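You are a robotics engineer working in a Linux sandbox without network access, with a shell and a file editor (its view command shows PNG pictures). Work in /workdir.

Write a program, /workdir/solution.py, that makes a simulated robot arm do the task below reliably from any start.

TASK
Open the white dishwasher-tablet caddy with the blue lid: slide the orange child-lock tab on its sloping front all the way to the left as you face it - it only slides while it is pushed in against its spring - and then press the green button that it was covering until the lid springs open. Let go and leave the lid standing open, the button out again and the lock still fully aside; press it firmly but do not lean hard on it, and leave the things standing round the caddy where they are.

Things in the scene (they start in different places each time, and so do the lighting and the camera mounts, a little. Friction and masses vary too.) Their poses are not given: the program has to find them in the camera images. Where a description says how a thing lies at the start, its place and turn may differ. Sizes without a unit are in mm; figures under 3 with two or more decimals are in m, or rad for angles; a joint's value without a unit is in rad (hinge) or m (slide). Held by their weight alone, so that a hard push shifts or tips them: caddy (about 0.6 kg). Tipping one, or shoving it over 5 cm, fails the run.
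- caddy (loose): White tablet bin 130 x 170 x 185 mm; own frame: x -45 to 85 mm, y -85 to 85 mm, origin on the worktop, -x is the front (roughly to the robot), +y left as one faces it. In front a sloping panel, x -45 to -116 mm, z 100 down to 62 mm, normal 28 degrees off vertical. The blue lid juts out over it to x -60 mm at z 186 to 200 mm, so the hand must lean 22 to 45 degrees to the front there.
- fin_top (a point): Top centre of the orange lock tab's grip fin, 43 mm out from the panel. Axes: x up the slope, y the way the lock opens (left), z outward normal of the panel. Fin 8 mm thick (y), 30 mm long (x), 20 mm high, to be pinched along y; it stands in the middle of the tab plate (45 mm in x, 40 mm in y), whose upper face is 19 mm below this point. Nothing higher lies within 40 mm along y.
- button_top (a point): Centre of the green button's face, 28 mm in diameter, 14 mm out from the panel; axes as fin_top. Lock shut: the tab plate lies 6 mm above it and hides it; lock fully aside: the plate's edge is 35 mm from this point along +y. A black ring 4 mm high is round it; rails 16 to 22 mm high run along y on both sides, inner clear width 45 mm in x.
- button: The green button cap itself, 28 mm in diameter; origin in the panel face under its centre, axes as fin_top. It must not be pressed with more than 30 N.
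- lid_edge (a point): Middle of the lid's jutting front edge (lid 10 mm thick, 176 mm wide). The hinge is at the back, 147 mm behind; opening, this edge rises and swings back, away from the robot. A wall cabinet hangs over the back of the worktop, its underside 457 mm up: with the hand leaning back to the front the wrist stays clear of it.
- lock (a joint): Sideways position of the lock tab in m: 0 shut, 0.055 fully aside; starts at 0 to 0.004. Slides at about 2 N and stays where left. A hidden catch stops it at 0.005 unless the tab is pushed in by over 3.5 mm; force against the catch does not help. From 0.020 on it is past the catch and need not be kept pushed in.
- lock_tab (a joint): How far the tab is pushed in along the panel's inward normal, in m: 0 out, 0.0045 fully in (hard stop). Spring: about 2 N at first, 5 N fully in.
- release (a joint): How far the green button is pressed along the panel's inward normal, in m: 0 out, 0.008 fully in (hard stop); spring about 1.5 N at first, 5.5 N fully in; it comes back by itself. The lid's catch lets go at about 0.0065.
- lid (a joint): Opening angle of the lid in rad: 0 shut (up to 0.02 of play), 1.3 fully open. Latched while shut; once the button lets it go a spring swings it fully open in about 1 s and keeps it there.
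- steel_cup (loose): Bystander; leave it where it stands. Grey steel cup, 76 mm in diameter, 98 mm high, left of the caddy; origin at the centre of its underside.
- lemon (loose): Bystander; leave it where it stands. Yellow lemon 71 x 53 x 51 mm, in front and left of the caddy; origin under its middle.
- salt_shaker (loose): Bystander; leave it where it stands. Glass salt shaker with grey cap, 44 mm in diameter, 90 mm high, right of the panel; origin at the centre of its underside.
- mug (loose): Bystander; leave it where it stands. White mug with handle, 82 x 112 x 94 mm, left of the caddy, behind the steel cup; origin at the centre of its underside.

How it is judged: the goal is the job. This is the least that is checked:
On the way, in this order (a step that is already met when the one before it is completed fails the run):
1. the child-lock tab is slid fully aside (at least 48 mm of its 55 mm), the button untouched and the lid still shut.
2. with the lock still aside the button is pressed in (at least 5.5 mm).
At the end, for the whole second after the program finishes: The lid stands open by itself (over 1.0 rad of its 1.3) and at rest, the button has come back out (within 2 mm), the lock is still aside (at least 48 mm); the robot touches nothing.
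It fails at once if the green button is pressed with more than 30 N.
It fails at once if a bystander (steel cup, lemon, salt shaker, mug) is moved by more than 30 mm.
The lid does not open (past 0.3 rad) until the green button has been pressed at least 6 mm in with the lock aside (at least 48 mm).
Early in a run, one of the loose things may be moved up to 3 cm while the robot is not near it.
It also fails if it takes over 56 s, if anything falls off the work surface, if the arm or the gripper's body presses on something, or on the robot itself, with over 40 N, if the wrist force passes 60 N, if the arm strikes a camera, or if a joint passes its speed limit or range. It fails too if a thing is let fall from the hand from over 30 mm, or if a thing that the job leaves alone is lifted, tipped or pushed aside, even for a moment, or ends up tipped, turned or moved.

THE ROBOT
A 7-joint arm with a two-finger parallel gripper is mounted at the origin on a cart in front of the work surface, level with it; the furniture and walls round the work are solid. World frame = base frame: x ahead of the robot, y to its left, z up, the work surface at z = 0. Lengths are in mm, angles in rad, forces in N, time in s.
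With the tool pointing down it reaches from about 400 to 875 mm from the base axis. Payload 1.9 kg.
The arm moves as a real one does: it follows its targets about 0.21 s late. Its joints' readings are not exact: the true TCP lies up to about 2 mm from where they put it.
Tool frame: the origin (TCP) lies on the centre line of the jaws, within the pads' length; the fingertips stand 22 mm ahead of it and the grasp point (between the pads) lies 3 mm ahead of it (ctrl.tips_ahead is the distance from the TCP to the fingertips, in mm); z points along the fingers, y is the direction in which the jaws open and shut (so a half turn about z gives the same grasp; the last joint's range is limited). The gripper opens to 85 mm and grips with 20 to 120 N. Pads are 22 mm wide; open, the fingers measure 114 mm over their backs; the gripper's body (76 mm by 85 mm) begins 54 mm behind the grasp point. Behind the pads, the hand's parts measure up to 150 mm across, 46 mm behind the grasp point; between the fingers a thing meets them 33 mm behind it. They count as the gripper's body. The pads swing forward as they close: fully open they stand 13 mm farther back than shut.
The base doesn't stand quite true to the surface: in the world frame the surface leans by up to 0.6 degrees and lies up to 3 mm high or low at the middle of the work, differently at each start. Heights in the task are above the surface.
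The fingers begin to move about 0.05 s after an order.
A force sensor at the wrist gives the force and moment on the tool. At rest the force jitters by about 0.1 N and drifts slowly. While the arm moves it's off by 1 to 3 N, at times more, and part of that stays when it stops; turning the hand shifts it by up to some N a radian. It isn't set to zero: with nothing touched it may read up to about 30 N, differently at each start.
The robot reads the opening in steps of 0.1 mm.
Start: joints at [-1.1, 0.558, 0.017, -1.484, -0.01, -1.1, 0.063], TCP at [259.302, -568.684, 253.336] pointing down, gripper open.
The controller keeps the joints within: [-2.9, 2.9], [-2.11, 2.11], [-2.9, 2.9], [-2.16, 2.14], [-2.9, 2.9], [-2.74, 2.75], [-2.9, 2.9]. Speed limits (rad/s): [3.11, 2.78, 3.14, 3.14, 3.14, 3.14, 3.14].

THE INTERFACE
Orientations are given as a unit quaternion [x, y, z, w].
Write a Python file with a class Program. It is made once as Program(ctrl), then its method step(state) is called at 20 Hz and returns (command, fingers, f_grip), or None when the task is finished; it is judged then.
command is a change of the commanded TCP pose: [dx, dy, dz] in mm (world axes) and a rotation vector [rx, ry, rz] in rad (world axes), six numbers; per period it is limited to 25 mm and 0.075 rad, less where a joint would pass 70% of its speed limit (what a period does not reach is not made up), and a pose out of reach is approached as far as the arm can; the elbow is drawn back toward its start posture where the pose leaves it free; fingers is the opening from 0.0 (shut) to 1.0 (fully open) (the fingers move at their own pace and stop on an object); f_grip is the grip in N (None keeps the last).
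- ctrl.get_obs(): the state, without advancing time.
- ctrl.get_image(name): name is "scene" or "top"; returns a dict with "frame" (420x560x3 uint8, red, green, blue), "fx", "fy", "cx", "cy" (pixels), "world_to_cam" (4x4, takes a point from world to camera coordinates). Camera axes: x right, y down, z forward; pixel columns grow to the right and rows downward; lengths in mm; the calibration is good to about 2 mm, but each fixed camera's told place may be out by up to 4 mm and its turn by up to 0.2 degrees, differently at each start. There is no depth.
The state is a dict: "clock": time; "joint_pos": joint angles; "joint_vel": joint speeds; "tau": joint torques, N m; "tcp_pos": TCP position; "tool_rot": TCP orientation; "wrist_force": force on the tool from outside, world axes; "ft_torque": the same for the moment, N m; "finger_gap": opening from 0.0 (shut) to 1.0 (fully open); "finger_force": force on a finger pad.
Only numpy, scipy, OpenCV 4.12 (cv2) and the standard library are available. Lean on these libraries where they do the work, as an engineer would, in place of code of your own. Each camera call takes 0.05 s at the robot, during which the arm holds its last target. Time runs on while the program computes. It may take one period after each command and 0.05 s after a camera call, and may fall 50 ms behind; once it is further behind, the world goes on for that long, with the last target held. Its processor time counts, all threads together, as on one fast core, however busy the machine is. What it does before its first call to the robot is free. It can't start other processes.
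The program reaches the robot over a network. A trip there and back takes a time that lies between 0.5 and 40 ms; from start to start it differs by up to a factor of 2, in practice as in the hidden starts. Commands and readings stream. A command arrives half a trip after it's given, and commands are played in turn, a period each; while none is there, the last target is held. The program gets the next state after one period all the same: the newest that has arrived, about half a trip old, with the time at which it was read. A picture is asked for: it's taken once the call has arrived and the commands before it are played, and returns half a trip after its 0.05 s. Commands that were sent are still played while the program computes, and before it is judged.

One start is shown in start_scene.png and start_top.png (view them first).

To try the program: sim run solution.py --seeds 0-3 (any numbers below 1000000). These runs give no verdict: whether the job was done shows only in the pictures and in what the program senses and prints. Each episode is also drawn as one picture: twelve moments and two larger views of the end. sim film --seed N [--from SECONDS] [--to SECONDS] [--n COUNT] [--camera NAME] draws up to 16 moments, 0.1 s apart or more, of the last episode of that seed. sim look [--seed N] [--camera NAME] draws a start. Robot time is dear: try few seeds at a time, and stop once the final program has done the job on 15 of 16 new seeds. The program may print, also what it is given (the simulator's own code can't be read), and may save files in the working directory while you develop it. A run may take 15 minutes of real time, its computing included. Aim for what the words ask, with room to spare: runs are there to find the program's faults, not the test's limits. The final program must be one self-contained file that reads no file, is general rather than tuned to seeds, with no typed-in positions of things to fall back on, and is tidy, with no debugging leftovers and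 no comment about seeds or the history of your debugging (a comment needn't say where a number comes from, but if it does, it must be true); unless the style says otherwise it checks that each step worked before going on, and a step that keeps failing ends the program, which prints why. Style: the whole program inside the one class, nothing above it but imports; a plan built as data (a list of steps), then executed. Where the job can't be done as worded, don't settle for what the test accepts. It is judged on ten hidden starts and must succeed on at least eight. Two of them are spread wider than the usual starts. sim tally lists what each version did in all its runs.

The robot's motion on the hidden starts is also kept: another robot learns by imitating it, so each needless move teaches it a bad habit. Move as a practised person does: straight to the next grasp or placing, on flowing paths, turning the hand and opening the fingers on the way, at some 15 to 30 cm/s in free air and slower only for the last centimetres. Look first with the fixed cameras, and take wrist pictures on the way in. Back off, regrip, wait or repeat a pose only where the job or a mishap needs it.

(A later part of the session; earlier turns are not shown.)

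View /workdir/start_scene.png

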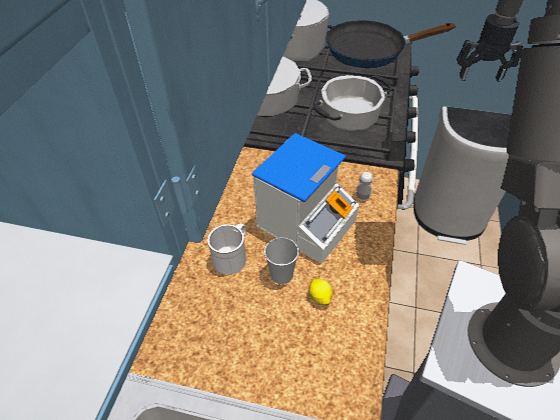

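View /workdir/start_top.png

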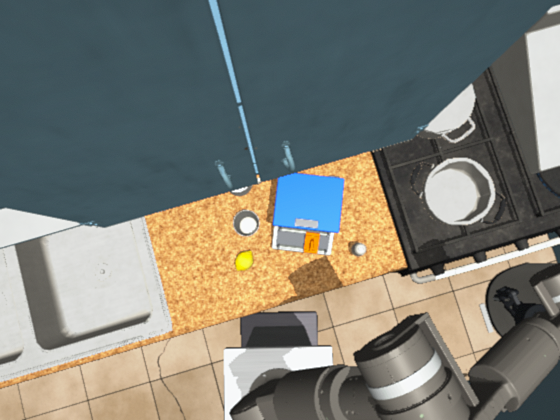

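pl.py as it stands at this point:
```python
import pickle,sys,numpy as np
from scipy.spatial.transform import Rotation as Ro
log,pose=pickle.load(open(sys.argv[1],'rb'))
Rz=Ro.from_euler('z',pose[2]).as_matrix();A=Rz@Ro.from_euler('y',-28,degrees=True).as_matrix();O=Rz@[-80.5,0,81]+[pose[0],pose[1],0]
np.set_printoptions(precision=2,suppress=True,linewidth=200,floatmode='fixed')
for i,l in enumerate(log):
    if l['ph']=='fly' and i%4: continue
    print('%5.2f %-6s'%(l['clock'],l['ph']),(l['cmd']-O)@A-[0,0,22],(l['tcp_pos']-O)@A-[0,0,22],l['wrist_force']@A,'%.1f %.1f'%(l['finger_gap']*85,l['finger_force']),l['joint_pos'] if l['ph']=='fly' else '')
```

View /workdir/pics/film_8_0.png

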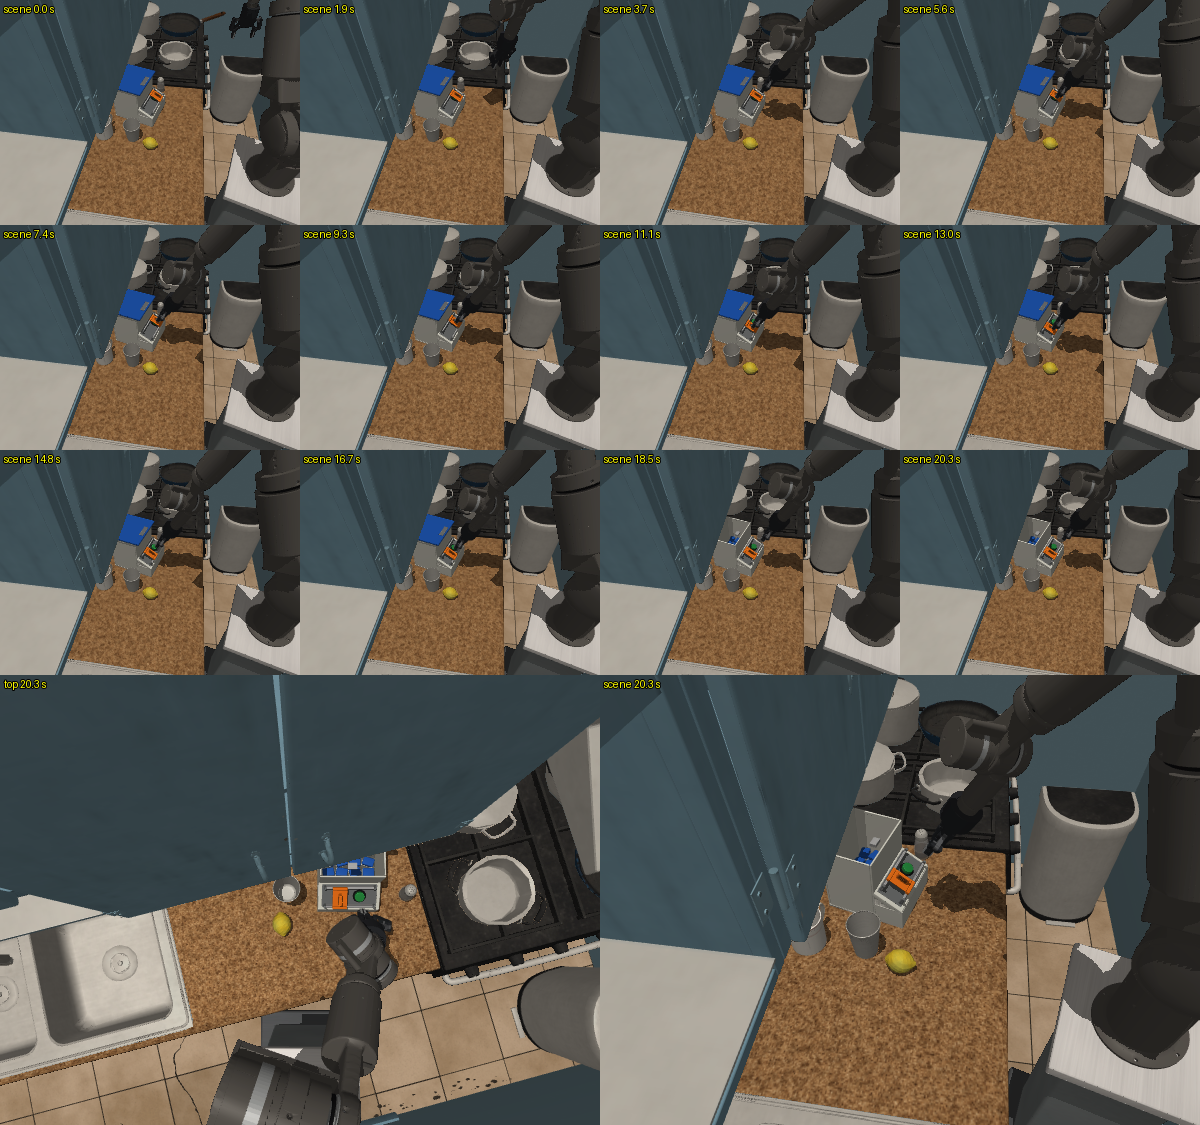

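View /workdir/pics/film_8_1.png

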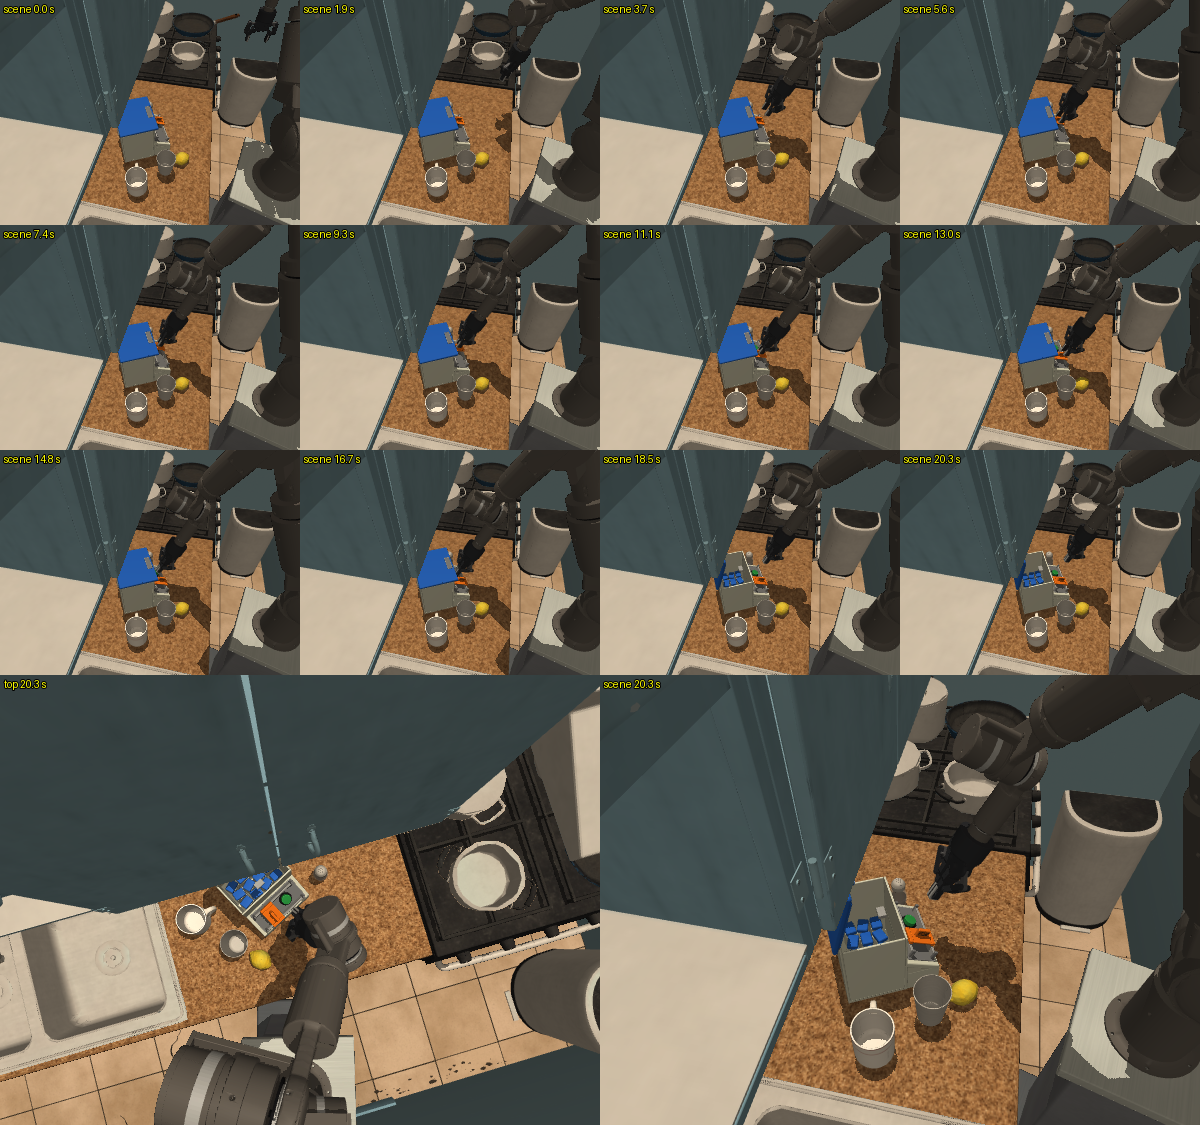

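```bash
cd /workdir; cat > kin.py <<'E'
import pickle,glob,numpy as np
from scipy.spatial.transform import Rotation as Ro
from scipy.optimize import least_squares
np.set_printoptions(precision=3,suppress=True,linewidth=200)
L=[l for f in glob.glob('data/probe*') for l in pickle.load(open(f,'rb'))[0]]
Q=np.array([l['joint_pos'] for l in L]);P=np.array([l['tcp_pos'] for l in L]);R=Ro.from_quat([l['tool_rot'] for l in L])
import itertools
best=[]
for sg in itertools.product([1,-1],repeat=7):
    r=Ro.identity(len(Q[::20]))
    for k in range(7): r=r*Ro.from_euler('zy'[k%2],sg[k]*Q[::20,k])
    d=r.inv()*R[::20];best.append(((d*d.mean().inv()).magnitude().max(),sg,d.mean().as_rotvec()))
best.sort(key=lambda a:a[0]);print(best[:3]);sg=best[0][1]
r=Ro.identity(len(Q));M=[]
for k in range(7): r=r*Ro.from_euler('zy'[k%2],sg[k]*Q[:,k]);M.append(r.as_matrix())
cols=[(0,2),(0,0),(0,1),(2,2),(2,0),(2,1),(4,2),(4,0),(4,1),(5,0),(5,2),(5,1),(6,0),(6,1),(1,0),(3,0)]
A=np.stack([M[k][:,:,a].ravel() for k,a in cols],1);x=np.linalg.lstsq(A,P.ravel(),rcond=None)[0]
print(list(zip(cols,x.round(1))),np.abs(A@x-P.ravel()).max())
for f in glob.glob('data/probe*'):
  print(f)
  for l in pickle.load(open(f,'rb'))[0][::8]: print(l['ph'],l['joint_pos'],l['tau'].round(1))
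E
python3 kin.py; python3 pl.py data/probe_578.pkl | awk 'NR>20 && NR%2==0' | cut -c1-110
```

```text
[(np.float64(1.2564738045283298e-15), (1, 1, 1, -1, 1, -1, 1), array([-0.   , -0.   ,  3.142])), (np.float64(0.5725499762514609), (1, 1, -1, -1, 1, -1, 1), array([-0.051,  0.185,  3.02 ])), (np.float64(0.6141349882820767), (1, -1, 1, -1, 1, -1, 1), array([-1.045, -0.577, -2.673]))]
[((0, 2), np.float64(301.4)), ((0, 0), np.float64(-0.0)), ((0, 1), np.float64(90.0)), ((2, 2), np.float64(509.8)), ((2, 0), np.float64(-0.0)), ((2, 1), np.float64(-69.8)), ((4, 2), np.float64(395.7)), ((4, 0), np.float64(0.0)), ((4, 1), np.float64(-27.0)), ((5, 0), np.float64(-0.0)), ((5, 2), np.float64(300.4)), ((5, 1), np.float64(-27.0)), ((6, 0), np.float64(0.0)), ((6, 1), np.float64(0.0)), ((1, 0), np.float64(-0.0)), ((3, 0), np.float64(0.0))] 9.094947017729282e-13
data/probe_644.pkl
fly [-1.1    0.559  0.017 -1.485 -0.01  -1.1    0.063] [ -0.2 -77.2  -2.4  15.   -0.7   0.    0. ]
fly [-1.099  0.554  0.017 -1.486 -0.01  -1.097  0.063] [ 18.9 -78.5  -2.3  -2.9   0.2   2.   -0.1]
fly [-1.055  0.512  0.017 -1.568 -0.001 -1.043  0.06 ] [ 20.1 -81.4   4.1  -3.6   3.7   2.3  -0.6]
fly [-0.936  0.415  0.027 -1.741  0.02  -0.915  0.06 ] [ 22.5 -70.    9.9  -4.8   3.7   2.5   0.1]
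fly [-0.752  0.315  0.059 -1.933  0.036 -0.735  0.072] [ 20.6 -51.8  10.2  -3.6   3.6   2.8   0.6]
fly [-0.556  0.272  0.093 -2.068  0.037 -0.537  0.064] [ 17.8 -42.9   7.9  -2.3   3.8   3.   -0.6]
fly [-0.401  0.286  0.085 -2.131  0.096 -0.358 -0.084] [ 12.1  -5.5 -12.6  -1.8   4.5   3.   -0.7]
fly [-0.353  0.323  0.071 -2.146  0.28  -0.245 -0.402] [ -6.5 -13.    6.9  -2.4   4.7   3.   -0.7]
fly [-0.384  0.343  0.102 -2.15   0.455 -0.2   -0.683] [-14.1 -14.4   9.5  -2.7   4.3   2.9  -0.6]
fly [-0.412  0.355  0.121 -2.151  0.518 -0.19  -0.781] [-13.  -16.2   9.   -1.8   4.    2.8  -0.6]
fly [-0.417  0.358  0.123 -2.151  0.524 -0.189 -0.789] [-13.9 -13.8   9.3   0.3   3.9   2.8  -0.6]
down [-0.42   0.364  0.128 -2.151  0.526 -0.183 -0.792] [-15.5  -3.3  10.9   4.3   4.    2.9  -0.6]
down [-0.438  0.414  0.161 -2.15   0.541 -0.136 -0.809] [-14.6 -12.7  10.5  26.7   4.    3.   -0.6]
down [-0.453  0.463  0.191 -2.137  0.55  -0.092 -0.821] [-13.3 -26.7   8.9  23.    4.    2.7  -0.6]
close [-0.454  0.468  0.195 -2.135  0.551 -0.086 -0.823] [-14.  -18.8   9.5  23.    4.    2.8  -0.6]
close [-0.454  0.468  0.195 -2.135  0.551 -0.086 -0.823] [-14.  -19.    9.5  23.    3.9   2.8  -0.6]
close [-0.454  0.469  0.195 -2.135  0.551 -0.086 -0.823] [-14.  -18.9   9.5  23.    4.    2.8  -0.6]
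close [-0.454  0.469  0.195 -2.135  0.551 -0.086 -0.823] [-14.1 -18.7   9.5  23.    4.    2.8  -0.6]
push [-0.454  0.469  0.195 -2.135  0.551 -0.086 -0.823] [-15.3 -13.9  10.8  23.4   4.    3.2  -0.6]
push [-0.456  0.473  0.198 -2.134  0.551 -0.082 -0.824] [-14.1 -17.6   9.6  22.8   4.6   2.9  -0.6]
push [-0.457  0.477  0.2   -2.133  0.553 -0.078 -0.825] [-14.  -17.    9.7  22.7   3.7   2.6  -0.7]
push [-0.458  0.48   0.202 -2.132  0.553 -0.075 -0.825] [-13.9 -11.1   9.9  23.3   3.7   2.3  -0.7]
slide [-0.458  0.48   0.202 -2.132  0.553 -0.074 -0.826] [ -0.5 -11.4   6.8  22.7   4.6   2.3  -0.5]
slide [-0.443  0.48   0.199 -2.133  0.565 -0.07  -0.826] [ 16.1 -17.   -9.9  17.7   4.2   2.   -0.3]
slide [-0.416  0.48   0.186 -2.133  0.581 -0.066 -0.826] [ 15.9 -21.8 -10.   12.8   4.1   2.2   0. ]
slide [-0.386  0.48   0.168 -2.133  0.597 -0.062 -0.825] [ 16.3 -29.7 -10.2   0.1   4.1   2.2   0.5]
slide [-0.352  0.48   0.151 -2.134  0.612 -0.057 -0.822] [ 15.5 -36.4 -10.6  -7.5   4.2   1.4   0.5]
slide [-0.323  0.48   0.136 -2.136  0.626 -0.053 -0.82 ] [ 15.9 -36.4 -10.3  -7.5   4.2   1.4   0.5]
slide [-0.294  0.48   0.122 -2.136  0.64  -0.05  -0.816] [ 15.9 -35.  -10.4  -7.3   4.2   1.5   0.5]
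slide [-0.264  0.48   0.107 -2.137  0.652 -0.046 -0.81 ] [ 13.4 -32.2 -10.2  -6.9   4.1   1.6   0.5]
open [-0.256  0.48   0.103 -2.137  0.655 -0.046 -0.809] [ 14.4 -31.8 -10.5  -6.8   4.1   1.6   0.5]
open [-0.255  0.48   0.102 -2.142  0.655 -0.046 -0.808] [ 15.9 -52.6 -13.9  -4.7   4.5  -0.1   0.5]
open [-0.228  0.451  0.062 -2.144  0.663 -0.079 -0.811] [ 15.2 -59.9 -13.6  -4.3   4.   -1.4  -0.5]
open [-0.235  0.424  0.035 -2.144  0.664 -0.117 -0.831] [-25.6 -53.6  15.5   5.5  -0.2  -1.4  -0.6]
open [-0.363  0.424  0.09  -2.137  0.658 -0.145 -0.895] [-10.8 -25.1  11.2  25.   -4.4  -1.2  -0.6]
open [-0.415  0.46   0.138 -2.12   0.656 -0.122 -0.928] [-14.4 -18.1  10.2  23.4   1.8   2.8  -0.6]
open [-0.433  0.493  0.167 -2.113  0.666 -0.09  -0.941] [-13.3 -24.7   9.   22.8   4.    2.6  -0.6]
press [-0.435  0.496  0.171 -2.112  0.669 -0.086 -0.943] [-14.2 -19.4   9.5  22.8   4.    2.7  -0.6]
press [-0.439  0.503  0.176 -2.11   0.67  -0.08  -0.944] [-14.2 -20.2   9.5  22.8   4.    2.7  -0.6]
press [-0.442  0.51   0.182 -2.109  0.671 -0.073 -0.946] [-14.1 -20.5   9.6  22.7   4.    2.6  -0.6]
press [-0.445  0.517  0.187 -2.108  0.672 -0.067 -0.948] [-14.1 -19.5   9.7  22.8   4.    2.8  -0.6]
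press [-0.447  0.523  0.192 -2.106  0.673 -0.061 -0.95 ] [-14.2 -19.4   9.8  22.8   4.    2.9  -0.6]
press [-0.45   0.53   0.197 -2.104  0.674 -0.055 -0.952] [-14.3 -19.6   9.7  22.7   4.    2.9  -0.6]
press [-0.452  0.534  0.201 -2.102  0.674 -0.05  -0.953] [-13.8 -12.8   9.9  20.1   4.    2.2  -0.5]
up [-0.45   0.523  0.193 -2.102  0.674 -0.065 -0.953] [ 19.2 -86.5 -17.1   5.6   4.   -1.2   0.5]
up [-0.405  0.446  0.119 -2.115  0.674 -0.138 -0.935] [ 15.2 -62.7 -13.8  -3.8  -5.4  -1.5   0.6]
up [-0.354  0.377  0.041 -2.122  0.64  -0.212 -0.901] [ 11.5 -47.4 -10.5  -2.8  -4.5  -1.3   0.6]
data/probe_578.pkl
fly [-1.1    0.559  0.017 -1.485 -0.01  -1.1    0.063] [  0.3 -76.9  -2.2  19.8  -0.7   0.    0. ]
fly [-1.1    0.553  0.017 -1.486 -0.01  -1.097  0.061] [ 19.5 -80.7  -0.2  -4.2   0.7   2.   -0.6]
fly [-1.056  0.497  0.023 -1.59   0.005 -1.038  0.032] [ 20.7 -84.6   9.4  -5.2   3.8   2.2  -0.6]
fly [-0.941  0.369  0.056 -1.806  0.048 -0.907 -0.039] [ 22.8 -69.3  12.   -6.    4.    2.5  -0.6]
fly [-0.758  0.238  0.135 -2.031  0.122 -0.739 -0.151] [ 24.6 -42.1  10.2  -3.2   4.3   2.7  -0.6]
fly [-0.472  0.203  0.122 -2.135  0.267 -0.581 -0.395] [ 17.3  11.8 -13.   -0.6   4.9   2.7  -0.7]
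fly [-0.29   0.248  0.084 -2.145  0.475 -0.485 -0.812] [ 5.8 -5.1 16.6 -1.5  4.9  2.5 -0.7]
fly [-0.308  0.295  0.157 -2.146  0.636 -0.455 -1.22 ] [-17.3  -9.7  11.1   0.7   4.6   2.2  -0.7]
fly [-0.361  0.326  0.212 -2.146  0.714 -0.454 -1.468] [-12.6 -13.4   9.4   8.4   4.4  -0.8  -0.6]
fly [-0.377  0.345  0.219 -2.142  0.742 -0.464 -1.548] [-10.8 -16.   -2.6  24.3   4.4  -2.   -0.6]
fly [-0.372  0.35   0.202 -2.133  0.752 -0.47  -1.563] [ 15.1 -13.  -10.6  24.4   4.4  -2.   -0.6]
down [-0.355  0.357  0.187 -2.129  0.765 -0.473 -1.576] [14.1 -3.1 -9.7 24.2  4.6  2.  -0.6]
down [-0.345  0.406  0.193 -2.127  0.809 -0.423 -1.618] [ 13.8 -12.1  12.1  23.7   4.6   2.1  -0.6]
down [-0.344  0.453  0.22  -2.125  0.849 -0.376 -1.656] [ 14.8 -25.2   9.2  23.    4.4   1.9  -0.6]
close [-0.341  0.458  0.222 -2.123  0.857 -0.37  -1.665] [ 13.8 -17.8   4.4  22.9   4.4   1.8  -0.6]
close [-0.339  0.459  0.221 -2.122  0.86  -0.37  -1.667] [ 13.6 -18.  -11.9  22.9   4.4   0.4  -0.6]
close [-0.336  0.46   0.214 -2.121  0.863 -0.37  -1.67 ] [ 14.3 -16.9 -10.3  21.7   4.2  -2.4  -0.6]
close [-0.334  0.46   0.21  -2.12   0.865 -0.373 -1.672] [ 14.6 -16.4 -10.1  20.8   4.1  -2.7  -0.7]
push [-0.332  0.461  0.207 -2.12   0.867 -0.375 -1.675] [ 14.7 -15.2  -9.9  20.6   4.1  -2.6  -0.7]
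push [-0.331  0.465  0.207 -2.119  0.872 -0.375 -1.679] [ 15.1 -15.7  -8.9  20.4   4.2   0.4  -0.7]
push [-0.329  0.469  0.207 -2.119  0.877 -0.371 -1.684] [ 13.4 -14.5  -6.2  21.5   3.7   1.7  -0.7]
push [-0.329  0.471  0.207 -2.118  0.881 -0.37  -1.688] [15.4 -8.9 -5.  19.8  4.1  2.8 -0.7]
slide [-0.328  0.472  0.207 -2.117  0.883 -0.369 -1.691] [ 18.1 -12.5 -10.4  17.1   4.3   1.9  -0.7]
slide [-0.312  0.472  0.195 -2.117  0.907 -0.365 -1.708] [ 16.7 -38.4  -9.9  -4.5   4.6   1.5  -0.6]
slide [-0.286  0.47   0.172 -2.124  0.944 -0.365 -1.736] [ 17.5 -48.3 -10.5  -9.7   4.1   0.6  -0.6]
slide [-0.251  0.468  0.137 -2.129  0.987 -0.366 -1.77 ] [ 17.7 -47.1 -11.  -10.2   4.1  -2.1  -0.7]
slide [-0.207  0.468  0.09  -2.133  1.036 -0.378 -1.809] [ 17.6 -42.8 -11.5  -9.8   4.1  -2.2  -0.7]
slide [-0.157  0.468  0.036 -2.137  1.085 -0.392 -1.849] [ 16.4 -26.9 -13.   -6.7   4.4  -2.5  -0.7]
slide [-0.102  0.47  -0.024 -2.141  1.136 -0.411 -1.888] [ 16.1 -13.8 -13.9  -7.4   4.1  -2.3  -0.7]
slide [-0.044  0.476 -0.087 -2.142  1.186 -0.432 -1.924] [ 11.5 -15.1 -11.8  -7.8   3.9  -2.2  -0.7]
open [-0.028  0.478 -0.106 -2.142  1.199 -0.437 -1.934] [ 14.1 -14.5 -12.1  -8.    3.9  -2.6  -0.7]
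open [-0.027  0.479 -0.107 -2.149  1.199 -0.44  -1.935] [ 17.  -31.2 -14.7  -5.1   2.3  -2.4   0.1]
open [-0.009  0.453 -0.138 -2.15   1.156 -0.465 -1.888] [ 14.2 -57.9 -13.6  -4.8  -4.2  -2.4   0.6]
open [-0.001  0.431 -0.169 -2.139  1.095 -0.502 -1.842] [-21.3   2.  -13.4  26.8  -4.2  -2.2   0.6]
open [-0.047  0.471 -0.185 -2.065  1.048 -0.55  -1.829] [-12.4 -16.7 -11.2  22.7  -3.8  -2.2   0.5]
open [-0.068  0.51  -0.167 -2.045  1.069 -0.54  -1.86 ] [-14.4 -17.5   7.9  23.    4.7   1.8  -0.6]
open [-0.078  0.539 -0.141 -2.043  1.108 -0.513 -1.894] [-13.4 -25.3   7.2  22.7   4.5   1.6  -0.6]
press [-0.08   0.541 -0.137 -2.042  1.114 -0.509 -1.899] [-13.9 -20.7   7.7  22.7   4.5   1.7  -0.6]
press [-0.082  0.547 -0.132 -2.042  1.122 -0.504 -1.906] [-13.9 -21.3   7.7  22.6   4.5   1.7  -0.5]
press [-0.084  0.553 -0.127 -2.041  1.129 -0.499 -1.914] [-13.9 -21.6   7.7  22.5   4.5   1.6  -0.6]
press [-0.086  0.559 -0.123 -2.041  1.137 -0.495 -1.921] [-13.6 -20.6   8.1  22.6   4.6   1.8  -0.6]
press [-0.088  0.565 -0.118 -2.04   1.145 -0.489 -1.928] [-13.5 -20.6   8.4  22.7   4.7   1.9  -0.6]
press [-0.09   0.571 -0.112 -2.039  1.152 -0.484 -1.936] [-13.5 -20.8   8.4  22.7   4.7   1.9  -0.6]
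press [-0.091  0.573 -0.11  -2.038  1.158 -0.483 -1.941] [-12.4 -12.3   9.9  20.2   4.4   3.   -0.5]
up [-0.091  0.565 -0.114 -2.038  1.146 -0.491 -1.921] [ 16.6 -80.9 -17.8  14.4  -4.5  -1.7   0.6]
up [-0.066  0.497 -0.174 -2.038  1.058 -0.548 -1.844] [ 14.  -63.3 -14.7  -5.3  -4.3  -2.5   0.6]
up [-0.045  0.435 -0.226 -2.042  0.977 -0.607 -1.772] [ 13.  -50.2 -12.2  -0.2  -4.   -2.2   0.6]
 4.21 down   [ -0.00 -23.50  82.63] [ -0.38 -24.50  84.24] [ 0.61  2.39 -0.41] 29.9 0.0 
 4.31 down   [ -0.00 -23.50  79.90] [ -0.01 -24.12  84.02] [ 0.64  2.41 -0.38] 29.9 0.0 
 4.41 down   [ -0.00 -23.50  75.03] [  0.28 -23.84  83.41] [0.64 2.61 0.10] 29.9 0.0 
 4.51 down   [ -0.00 -23.50  68.63] [  0.50 -22.74  81.40] [ 0.76  2.42 -0.01] 29.9 0.0 
 4.61 down   [  0.00 -23.50  61.31] [  0.47 -22.79  77.52] [0.94 2.20 0.04] 29.9 0.0 
 4.71 down   [ -0.00 -23.50  53.69] [ -0.33 -23.79  72.30] [ 0.48  1.78 -0.29] 29.9 0.0 
 4.81 down   [ -0.00 -23.50  46.37] [ -1.89 -25.19  66.27] [0.50 2.30 0.15] 29.9 0.0 
 4.91 down   [  0.00 -23.50  39.97] [ -1.82 -25.19  58.99] [ 0.36  2.43 -0.28] 29.9 0.0 
 5.01 down   [ -0.00 -23.50  35.10] [ -0.78 -24.37  51.39] [ 0.58  2.68 -0.00] 29.9 0.0 
 5.11 down   [ -0.00 -23.50  32.37] [ -0.33 -23.99  44.67] [ 0.82  2.46 -0.37] 29.9 0.0 
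 5.21 down   [  0.00 -23.50  32.00] [ -0.17 -23.80  39.31] [ 0.78  2.48 -0.52] 29.9 0.0 
 5.31 down   [  0.00 -23.50  32.00] [ -0.09 -23.71  35.79] [ 0.56  2.68 -0.38] 29.9 0.0 
 5.41 down   [  0.00 -23.50  32.00] [ -0.05 -23.91  34.22] [ 0.41  2.47 -0.39] 29.9 0.0 
 5.51 down   [  0.00 -23.50  32.00] [  0.25 -23.93  33.63] [ 0.65  2.43 -0.17] 29.9 0.0 
 5.61 down   [  0.00 -23.50  32.00] [  0.69 -23.66  33.27] [ 0.62  2.60 -0.17] 29.9 0.0 
 5.71 close  [  0.00 -23.50  32.00] [  1.02 -23.38  32.96] [ 0.41  2.55 -0.25] 29.9 0.0 
 5.81 close  [  0.00 -23.50  32.00] [  1.29 -23.15  32.69] [ 0.42  2.53 -0.11] 29.9 0.0 
 5.91 close  [  0.00 -23.50  32.00] [  1.58 -22.95  32.47] [ 0.48  2.67 -0.27] 26.9 0.0 
 6.01 close  [  0.00 -23.50  32.00] [  1.89 -22.75  32.28] [ 0.48  2.60 -0.16] 23.8 0.0 
 6.11 close  [  0.00 -23.50  32.00] [  1.92 -22.81  32.24] [ 0.71  2.78 -0.24] 20.6 0.0 
 6.21 close  [  0.00 -23.50  32.00] [  1.19 -23.65  32.56] [ 0.73  2.61 -0.15] 17.4 0.0 
 6.31 close  [  0.00 -23.50  32.00] [  0.82 -24.25  32.77] [ 1.39  1.68 -0.14] 14.3 0.4 
 6.41 close  [  0.00 -23.50  32.00] [  0.64 -24.52  32.86] [1.37 1.46 0.62] 11.1 0.6 
 6.51 close  [  0.00 -23.50  32.00] [  0.53 -24.66  32.90] [2.01 1.62 1.46] 8.1 5.5 
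 6.61 close  [  0.00 -23.50  32.00] [  0.50 -24.47  32.92] [2.03 1.16 1.46] 7.4 20.5 
 6.71 close  [  0.00 -23.50  32.00] [  0.49 -24.35  32.93] [2.39 0.86 1.74] 7.4 20.5 
 6.81 close  [  0.00 -23.50  32.00] [  0.47 -24.31  32.94] [2.71 0.41 1.37] 7.4 20.6 
 6.91 close  [  0.00 -23.50  32.00] [  0.42 -24.12  32.93] [2.58 0.61 1.96] 7.4 20.6 
 7.01 close  [  0.00 -23.50  32.00] [  0.38 -24.01  32.92] [2.61 0.45 2.00] 7.4 20.6 
 7.11 push   [ -0.00 -23.50  31.75] [  0.36 -23.92  32.91] [2.83 0.60 1.99] 7.4 20.5 
 7.21 push   [ -0.00 -23.50  31.25] [  0.34 -23.89  32.88] [2.58 0.44 2.03] 7.4 20.5 
 7.31 push   [  0.00 -23.50  30.75] [  0.35 -23.86  32.71] [2.60 0.20 2.27] 7.4 20.6 
 7.41 push   [ -0.00 -23.50  30.25] [  0.34 -23.75  32.36] [2.42 0.04 2.78] 7.4 20.6 
 7.51 push   [ -0.00 -23.50  29.75] [  0.32 -23.49  31.89] [2.35 0.20 3.05] 7.4 20.6 
 7.61 push   [  0.00 -23.50  29.25] [  0.32 -23.28  31.41] [2.42 0.22 3.12] 7.4 20.6 
 7.71 push   [ -0.00 -23.50  28.75] [  0.32 -23.09  30.95] [ 2.65 -0.06  3.48] 7.4 20.6 
 7.81 push   [ -0.00 -23.50  28.25] [  0.32 -22.92  30.49] [2.94 0.32 3.99] 7.4 20.6 
 7.91 push   [  0.00 -23.50  27.75] [  0.25 -22.99  29.97] [3.98 1.81 4.05] 7.4 20.6 
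 8.01 push   [  0.00 -23.50  27.25] [  0.19 -22.97  29.48] [5.34 1.41 4.22] 7.4 20.6 
 8.11 push   [ -0.00 -23.50  26.75] [  0.12 -22.95  29.03] [6.79 1.05 4.44] 7.4 20.6 
 8.21 push   [ -0.00 -23.50  26.25] [ -0.00 -22.92  28.58] [7.35 1.32 4.58] 7.4 20.6 
 8.31 push   [ -0.00 -23.50  26.25] [  0.12 -23.15  28.32] [ 4.92  4.02 18.45] 7.4 22.2 
 8.41 push   [ -0.00 -23.50  26.25] [  0.22 -23.23  28.19] [ 5.33  3.65 22.36] 7.4 22.7 
 8.51 push   [ -0.00 -23.50  26.25] [  0.33 -23.30  28.09] [ 5.45  3.60 23.71] 7.4 22.8 
 8.61 push   [ -0.00 -23.50  26.25] [  0.41 -23.34  28.04] [ 5.58  3.72 24.14] 7.4 22.9 
 8.71 push   [ -0.00 -23.50  26.25] [  0.47 -23.36  28.00] [ 5.44  3.60 24.22] 7.4 22.9 
 8.81 slide  [  0.00 -21.50  26.25] [  0.53 -23.39  27.97] [ 5.57  3.62 24.08] 7.4 22.8 
 8.91 slide  [ -0.00 -19.50  26.25] [  0.90 -23.39  27.81] [ 4.30  1.93 22.66] 7.4 22.6 
 9.01 slide  [ -0.00 -17.50  26.25] [  1.45 -23.19  27.57] [ 3.98  0.92 19.91] 7.4 22.3 
 9.11 slide  [  0.00 -15.50  26.25] [  2.08 -22.63  27.30] [ 3.19  0.65 16.58] 7.4 21.8 
 9.21 slide  [ -0.00 -13.50  26.25] [  2.98 -21.74  26.91] [ 2.35  0.81 11.96] 7.4 21.2 
 9.31 slide  [ -0.00 -11.50  26.25] [  3.90 -20.75  26.52] [1.21 1.01 6.50] 7.4 20.6 
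 9.41 slide  [-0.00 -9.50 26.25] [  4.76 -19.65  26.16] [2.10 0.30 4.60] 7.4 20.3 
 9.51 slide  [ 0.00 -7.50 26.25] [  4.53 -17.23  25.76] [ 7.62  0.86 22.56] 7.4 22.6 
 9.61 slide  [-0.00 -5.50 26.25] [  4.52 -15.81  25.77] [ 8.06  0.84 22.98] 7.4 22.6 
 9.71 slide  [ 0.00 -3.50 26.25] [  4.52 -13.94  25.79] [ 8.20  0.78 22.51] 7.4 22.5 
 9.81 slide  [-0.00 -1.50 26.25] [  4.51 -12.24  25.79] [ 8.25  0.56 23.16] 7.4 22.6 
 9.91 slide  [-0.00  0.50 26.25] [  4.50 -10.66  25.80] [ 8.34  0.83 23.12] 7.4 22.7 
10.01 slide  [ 0.00  2.50 26.25] [ 4.48 -9.19 25.80] [ 8.90  0.75 23.43] 7.4 22.7 
10.11 slide  [-0.00  4.50 26.25] [ 4.49 -7.37 25.81] [ 8.86  0.79 23.99] 7.4 22.8 
10.21 slide  [ 0.00  6.50 26.25] [ 4.47 -5.33 25.82] [ 9.19  0.56 24.47] 7.4 22.9 
10.31 slide  [-0.00  8.50 26.25] [ 4.47 -3.33 25.83] [ 9.09  0.37 24.40] 7.4 22.9 
10.41 slide  [-0.00 10.50 26.25] [ 4.48 -1.31 25.86] [ 8.74  0.62 23.39] 7.4 22.8 
10.51 slide  [ 0.00 12.50 26.25] [ 4.50  0.77 25.92] [ 8.30  0.39 20.80] 7.4 22.5 
10.61 slide  [-0.00 14.50 26.25] [ 4.53  2.90 26.01] [ 7.34  0.59 16.75] 7.4 22.0 
10.71 slide  [ 0.00 16.50 26.25] [ 4.58  5.08 26.12] [ 5.99  0.68 12.13] 7.4 21.4 
10.81 slide  [-0.00 18.50 26.25] [ 4.64  7.31 26.25] [4.31 1.08 5.66] 7.4 20.6 
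10.91 slide  [-0.00 20.50 26.25] [ 4.69  9.45 26.47] [3.43 0.84 4.55] 7.4 20.5 
11.01 slide  [ 0.00 22.50 26.25] [ 4.73 11.35 26.82] [1.88 0.89 4.28] 7.4 20.5 
11.11 slide  [-0.00 24.50 26.25] [ 4.60 14.25 27.14] [4.72 1.13 4.27] 7.4 20.4 
11.21 slide  [ 0.00 26.50 26.25] [ 4.68 16.37 27.48] [2.96 0.80 4.21] 7.4 20.4 
11.31 slide  [-0.00 28.50 26.25] [ 4.57 18.78 27.48] [5.20 1.20 3.94] 7.4 20.4 
11.41 slide  [-0.00 30.50 26.25] [ 4.58 20.94 27.36] [4.89 0.71 3.54] 7.4 20.4 
11.51 slide  [ 0.00 32.50 26.25] [ 4.58 22.96 27.34] [4.80 0.51 3.84] 7.4 20.4 
11.61 slide  [-0.00 33.50 26.25] [ 4.57 24.98 27.34] [4.69 1.03 4.01] 7.4 20.4 
11.71 slide  [-0.00 33.50 26.25] [ 4.55 26.91 27.33] [5.15 0.77 4.04] 7.4 20.4 
11.81 slide  [-0.00 33.50 26.25] [ 4.56 28.15 27.30] [5.16 1.03 3.99] 7.4 20.4 
11.91 slide  [-0.00 33.50 26.25] [ 4.54 28.59 27.30] [5.15 0.03 4.18] 7.4 20.4 
12.01 slide  [-0.00 33.50 26.25] [ 4.50 28.70 27.36] [ 4.81 -0.37  4.08] 7.4 20.4 
12.11 open   [-0.00 33.50 26.25] [ 4.48 28.74 27.39] [ 4.64 -0.27  4.07] 7.4 20.4 
12.21 open   [-0.00 33.50 26.25] [ 4.11 29.09 27.33] [0.99 2.22 0.03] 13.2 0.0 
12.31 open   [-0.00 33.50 26.25] [ 2.55 31.15 27.08] [ 0.65  2.48 -0.27] 19.9 0.0 
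12.41 open   [ 0.00 33.50 28.65] [ 1.56 32.09 27.01] [0.57 2.46 0.03] 20.1 0.0 
12.51 open   [-0.00 33.50 33.44] [ 1.02 32.59 27.09] [0.81 2.52 0.16] 20.1 0.0 
12.61 open   [ 0.00 33.50 38.23] [ 0.35 33.31 27.57] [ 0.79  2.56 -0.33] 20.1 0.0 
12.71 open   [-0.00 33.50 43.02] [-0.83 33.72 30.23] [0.53 2.32 0.11] 20.1 0.0 
12.81 open   [-0.00 33.50 47.81] [-0.46 33.50 35.33] [ 0.67  2.56 -0.47] 20.1 0.0 
12.91 open   [ 0.00 33.50 52.60] [ 0.30 33.26 40.91] [ 1.00  2.16 -0.45] 20.1 0.0 
13.01 open   [-0.00 28.92 55.00] [ 0.61 33.19 46.09] [0.50 2.09 0.22] 20.1 0.0 
13.11 open   [ 0.00 19.75 55.00] [ 0.37 33.17 50.79] [ 1.29  2.96 -0.12] 14.1 0.0 
13.21 open   [ 0.00 10.58 55.00] [-2.15 33.25 53.56] [ 0.47  2.76 -0.03] 0.5 0.0 
13.31 open   [-0.00  1.42 55.00] [-0.43 28.68 55.50] [ 1.33  3.04 -0.62] 0.0 0.0 
13.41 open   [ 0.00 -7.75 55.00] [ 1.75 18.37 56.44] [ 0.45  2.34 -0.32] 0.0 0.0 
13.51 open   [  0.00 -16.92  55.00] [ 1.25  8.09 56.08] [ 0.62  2.61 -0.18] 0.0 0.0 
13.61 open   [ -0.00 -21.50  52.25] [ 0.49 -1.88 55.66] [ 0.34  2.07 -0.27] 0.0 0.0 
13.71 open   [  0.00 -21.50  46.75] [  0.20 -11.44  55.39] [ 0.34  2.27 -0.31] 0.0 0.0 
13.81 open   [ -0.00 -21.50  41.25] [ -0.43 -18.00  53.69] [ 0.75  1.72 -0.40] 0.0 0.0 
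13.91 open   [ -0.00 -21.50  35.75] [ -2.89 -21.34  50.98] [ 0.34  1.85 -0.08] 0.0 0.0 
14.01 open   [ -0.00 -21.50  30.25] [ -2.86 -21.64  46.12] [ 0.48  1.96 -0.19] 0.0 0.0 
14.11 open   [  0.00 -21.50  24.75] [ -1.27 -21.53  40.09] [ 0.77  2.27 -0.14] 0.0 0.0 
14.21 open   [  0.00 -21.50  22.00] [ -0.51 -21.53  34.33] [0.81 2.38 0.22] 0.0 0.0 
14.31 open   [  0.00 -21.50  22.00] [ -0.24 -21.55  28.92] [ 0.60  2.38 -0.35] 0.0 0.0 
14.41 open   [  0.00 -21.50  22.00] [ -0.27 -21.43  25.29] [ 0.63  2.72 -0.43] 0.0 0.0 
14.51 open   [  0.00 -21.50  22.00] [ -0.12 -21.60  23.89] [ 0.60  2.69 -0.61] 0.0 0.0 
14.61 press  [ -0.00 -21.50  21.60] [  0.21 -21.79  23.52] [ 0.68  2.58 -0.28] 0.0 0.0 
14.71 press  [ -0.00 -21.50  20.80] [  0.42 -21.86  23.32] [ 0.69  2.52 -0.25] 0.0 0.0 
14.81 press  [  0.00 -21.50  20.00] [  0.48 -21.86  22.87] [ 0.58  2.40 -0.35] 0.0 0.0 
14.91 press  [  0.00 -21.50  19.20] [  0.43 -21.82  22.13] [ 0.68  2.52 -0.14] 0.0 0.0 
15.01 press  [  0.00 -21.50  18.40] [  0.35 -21.78  21.30] [ 0.54  2.30 -0.11] 0.0 0.0 
15.11 press  [ -0.00 -21.50  17.60] [  0.31 -21.77  20.49] [ 0.45  2.28 -0.16] 0.0 0.0 
15.21 press  [ -0.00 -21.50  16.80] [  0.30 -21.78  19.69] [ 0.35  2.38 -0.23] 0.0 0.0 
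15.31 press  [ -0.00 -21.50  16.00] [  0.31 -21.78  18.90] [ 0.54  2.54 -0.45] 0.0 0.0 
15.41 press  [ -0.00 -21.50  15.20] [  0.31 -21.78  18.11] [ 0.69  2.28 -0.20] 0.0 0.0 
15.51 press  [  0.00 -21.50  14.40] [  0.31 -21.78  17.31] [ 0.78  2.46 -0.26] 0.0 0.0 
15.61 press  [  0.00 -21.50  13.60] [  0.31 -21.79  16.51] [ 0.53  2.41 -0.29] 0.0 0.0 
15.71 press  [  0.00 -21.50  12.80] [  0.31 -21.78  15.71] [ 0.37  2.60 -0.31] 0.0 0.0 
15.81 press  [ -0.00 -21.50  12.00] [  0.31 -21.78  14.91] [ 0.66  2.52 -0.40] 0.0 0.0 
15.91 press  [ -0.00 -21.50  11.20] [  0.32 -21.78  14.11] [ 0.56  2.63 -0.37] 0.0 0.0 
16.01 press  [ -0.00 -21.50  10.40] [  0.30 -21.78  13.35] [0.54 2.74 2.36] 0.0 1.2 
16.11 press  [ -0.00 -21.50   9.60] [  0.30 -21.78  12.61] [0.25 2.94 3.07] 0.0 1.6 
16.21 press  [  0.00 -21.50   8.80] [  0.29 -21.78  11.80] [0.39 3.13 3.07] 0.0 1.7 
16.31 press  [  0.00 -21.50   8.00] [  0.28 -21.78  10.98] [0.69 3.29 3.63] 0.0 1.9 
16.41 press  [  0.00 -21.50   7.20] [  0.28 -21.78  10.16] [0.50 3.24 4.17] 0.0 2.2 
16.51 press  [  0.00 -21.50   6.40] [  0.27 -21.77   9.35] [0.24 3.30 4.37] 0.0 2.3 
16.61 press  [ -0.00 -21.50   5.60] [  0.27 -21.77   8.55] [0.43 3.37 4.62] 0.0 2.4 
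16.71 press  [ -0.00 -21.50   4.80] [  0.30 -21.79   7.75] [0.57 3.41 4.87] 0.0 2.6 
16.81 press  [ -0.00 -21.50   4.00] [  0.30 -21.79   6.94] [0.50 3.55 4.47] 0.0 2.3 
16.91 press  [ -0.00 -21.50   3.20] [  0.29 -21.78   6.11] [0.40 3.27 4.81] 0.0 2.6 
17.01 press  [ -0.00 -21.50   2.80] [  0.45 -21.88   5.43] [ 2.71  3.67 14.38] 0.0 7.3 
17.11 press  [ -0.00 -21.50   2.80] [  0.92 -22.15   5.03] [ 4.27  4.41 20.15] 0.0 10.1 
17.21 press  [ -0.00 -21.50   2.80] [  1.20 -22.32   4.79] [ 5.24  4.95 23.60] 0.0 11.9 
17.31 press  [ -0.00 -21.50   2.80] [  1.33 -22.40   4.68] [ 5.56  4.89 24.84] 0.0 12.6 
17.41 up     [  0.00 -21.50   7.16] [  1.39 -22.42   4.64] [ 5.56  5.00 25.36] 0.0 12.8 
17.51 up     [  0.00 -21.50  15.88] [  1.41 -22.44   4.63] [ 5.65  4.96 25.34] 0.0 12.8 
17.61 up     [ -0.00 -21.50  24.60] [  1.63 -22.50   4.90] [1.61 3.71 8.71] 0.0 4.6 
17.71 up     [ -0.00 -21.50  33.32] [  1.54 -22.75   9.10] [2.62 4.63 1.60] 0.0 1.4 
17.81 up     [  0.00 -21.50  42.04] [  0.97 -24.37  17.69] [ 0.45  2.24 -0.63] 0.0 0.0 
17.91 up     [ -0.00 -21.50  50.76] [  1.69 -25.51  28.11] [ 0.69  2.39 -0.61] 0.0 0.0 
18.01 up     [  0.00 -21.50  59.48] [  2.97 -25.62  38.00] [ 0.53  2.59 -0.42] 0.0 0.0 
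18.11 up     [ -0.00 -21.50  68.20] [  3.36 -25.07  47.12] [ 1.23  2.16 -0.53] 0.0 0.0 
18.21 up     [  0.00 -21.50  76.92] [  2.10 -23.37  55.73] [ 0.82  2.59 -0.50] 0.0 0.0 
18.31 up     [ -0.00 -21.50  85.64] [  1.46 -22.65  64.39] [ 0.73  2.47 -0.82] 0.0 0.0 
18.41 up     [ -0.00 -21.50  90.00] [  1.05 -22.25  73.10] [ 0.75  1.78 -0.46] 0.0 0.0 
18.51 up     [ -0.00 -21.50  90.00] [  0.64 -21.89  81.50] [0.56 2.75 0.12] 0.0 0.0 
18.61 up     [ -0.00 -21.50  90.00] [  0.52 -21.75  87.12] [ 0.85  2.55 -0.14] 0.0 0.0 
18.71 up     [ -0.00 -21.50  90.00] [  0.22 -21.37  89.26] [ 0.52  2.13 -0.10] 0.0 0.0 
18.81 up     [ -0.00 -21.50  90.00] [ -0.25 -21.09  89.80] [ 0.64  2.30 -0.48] 0.0 0.0
```

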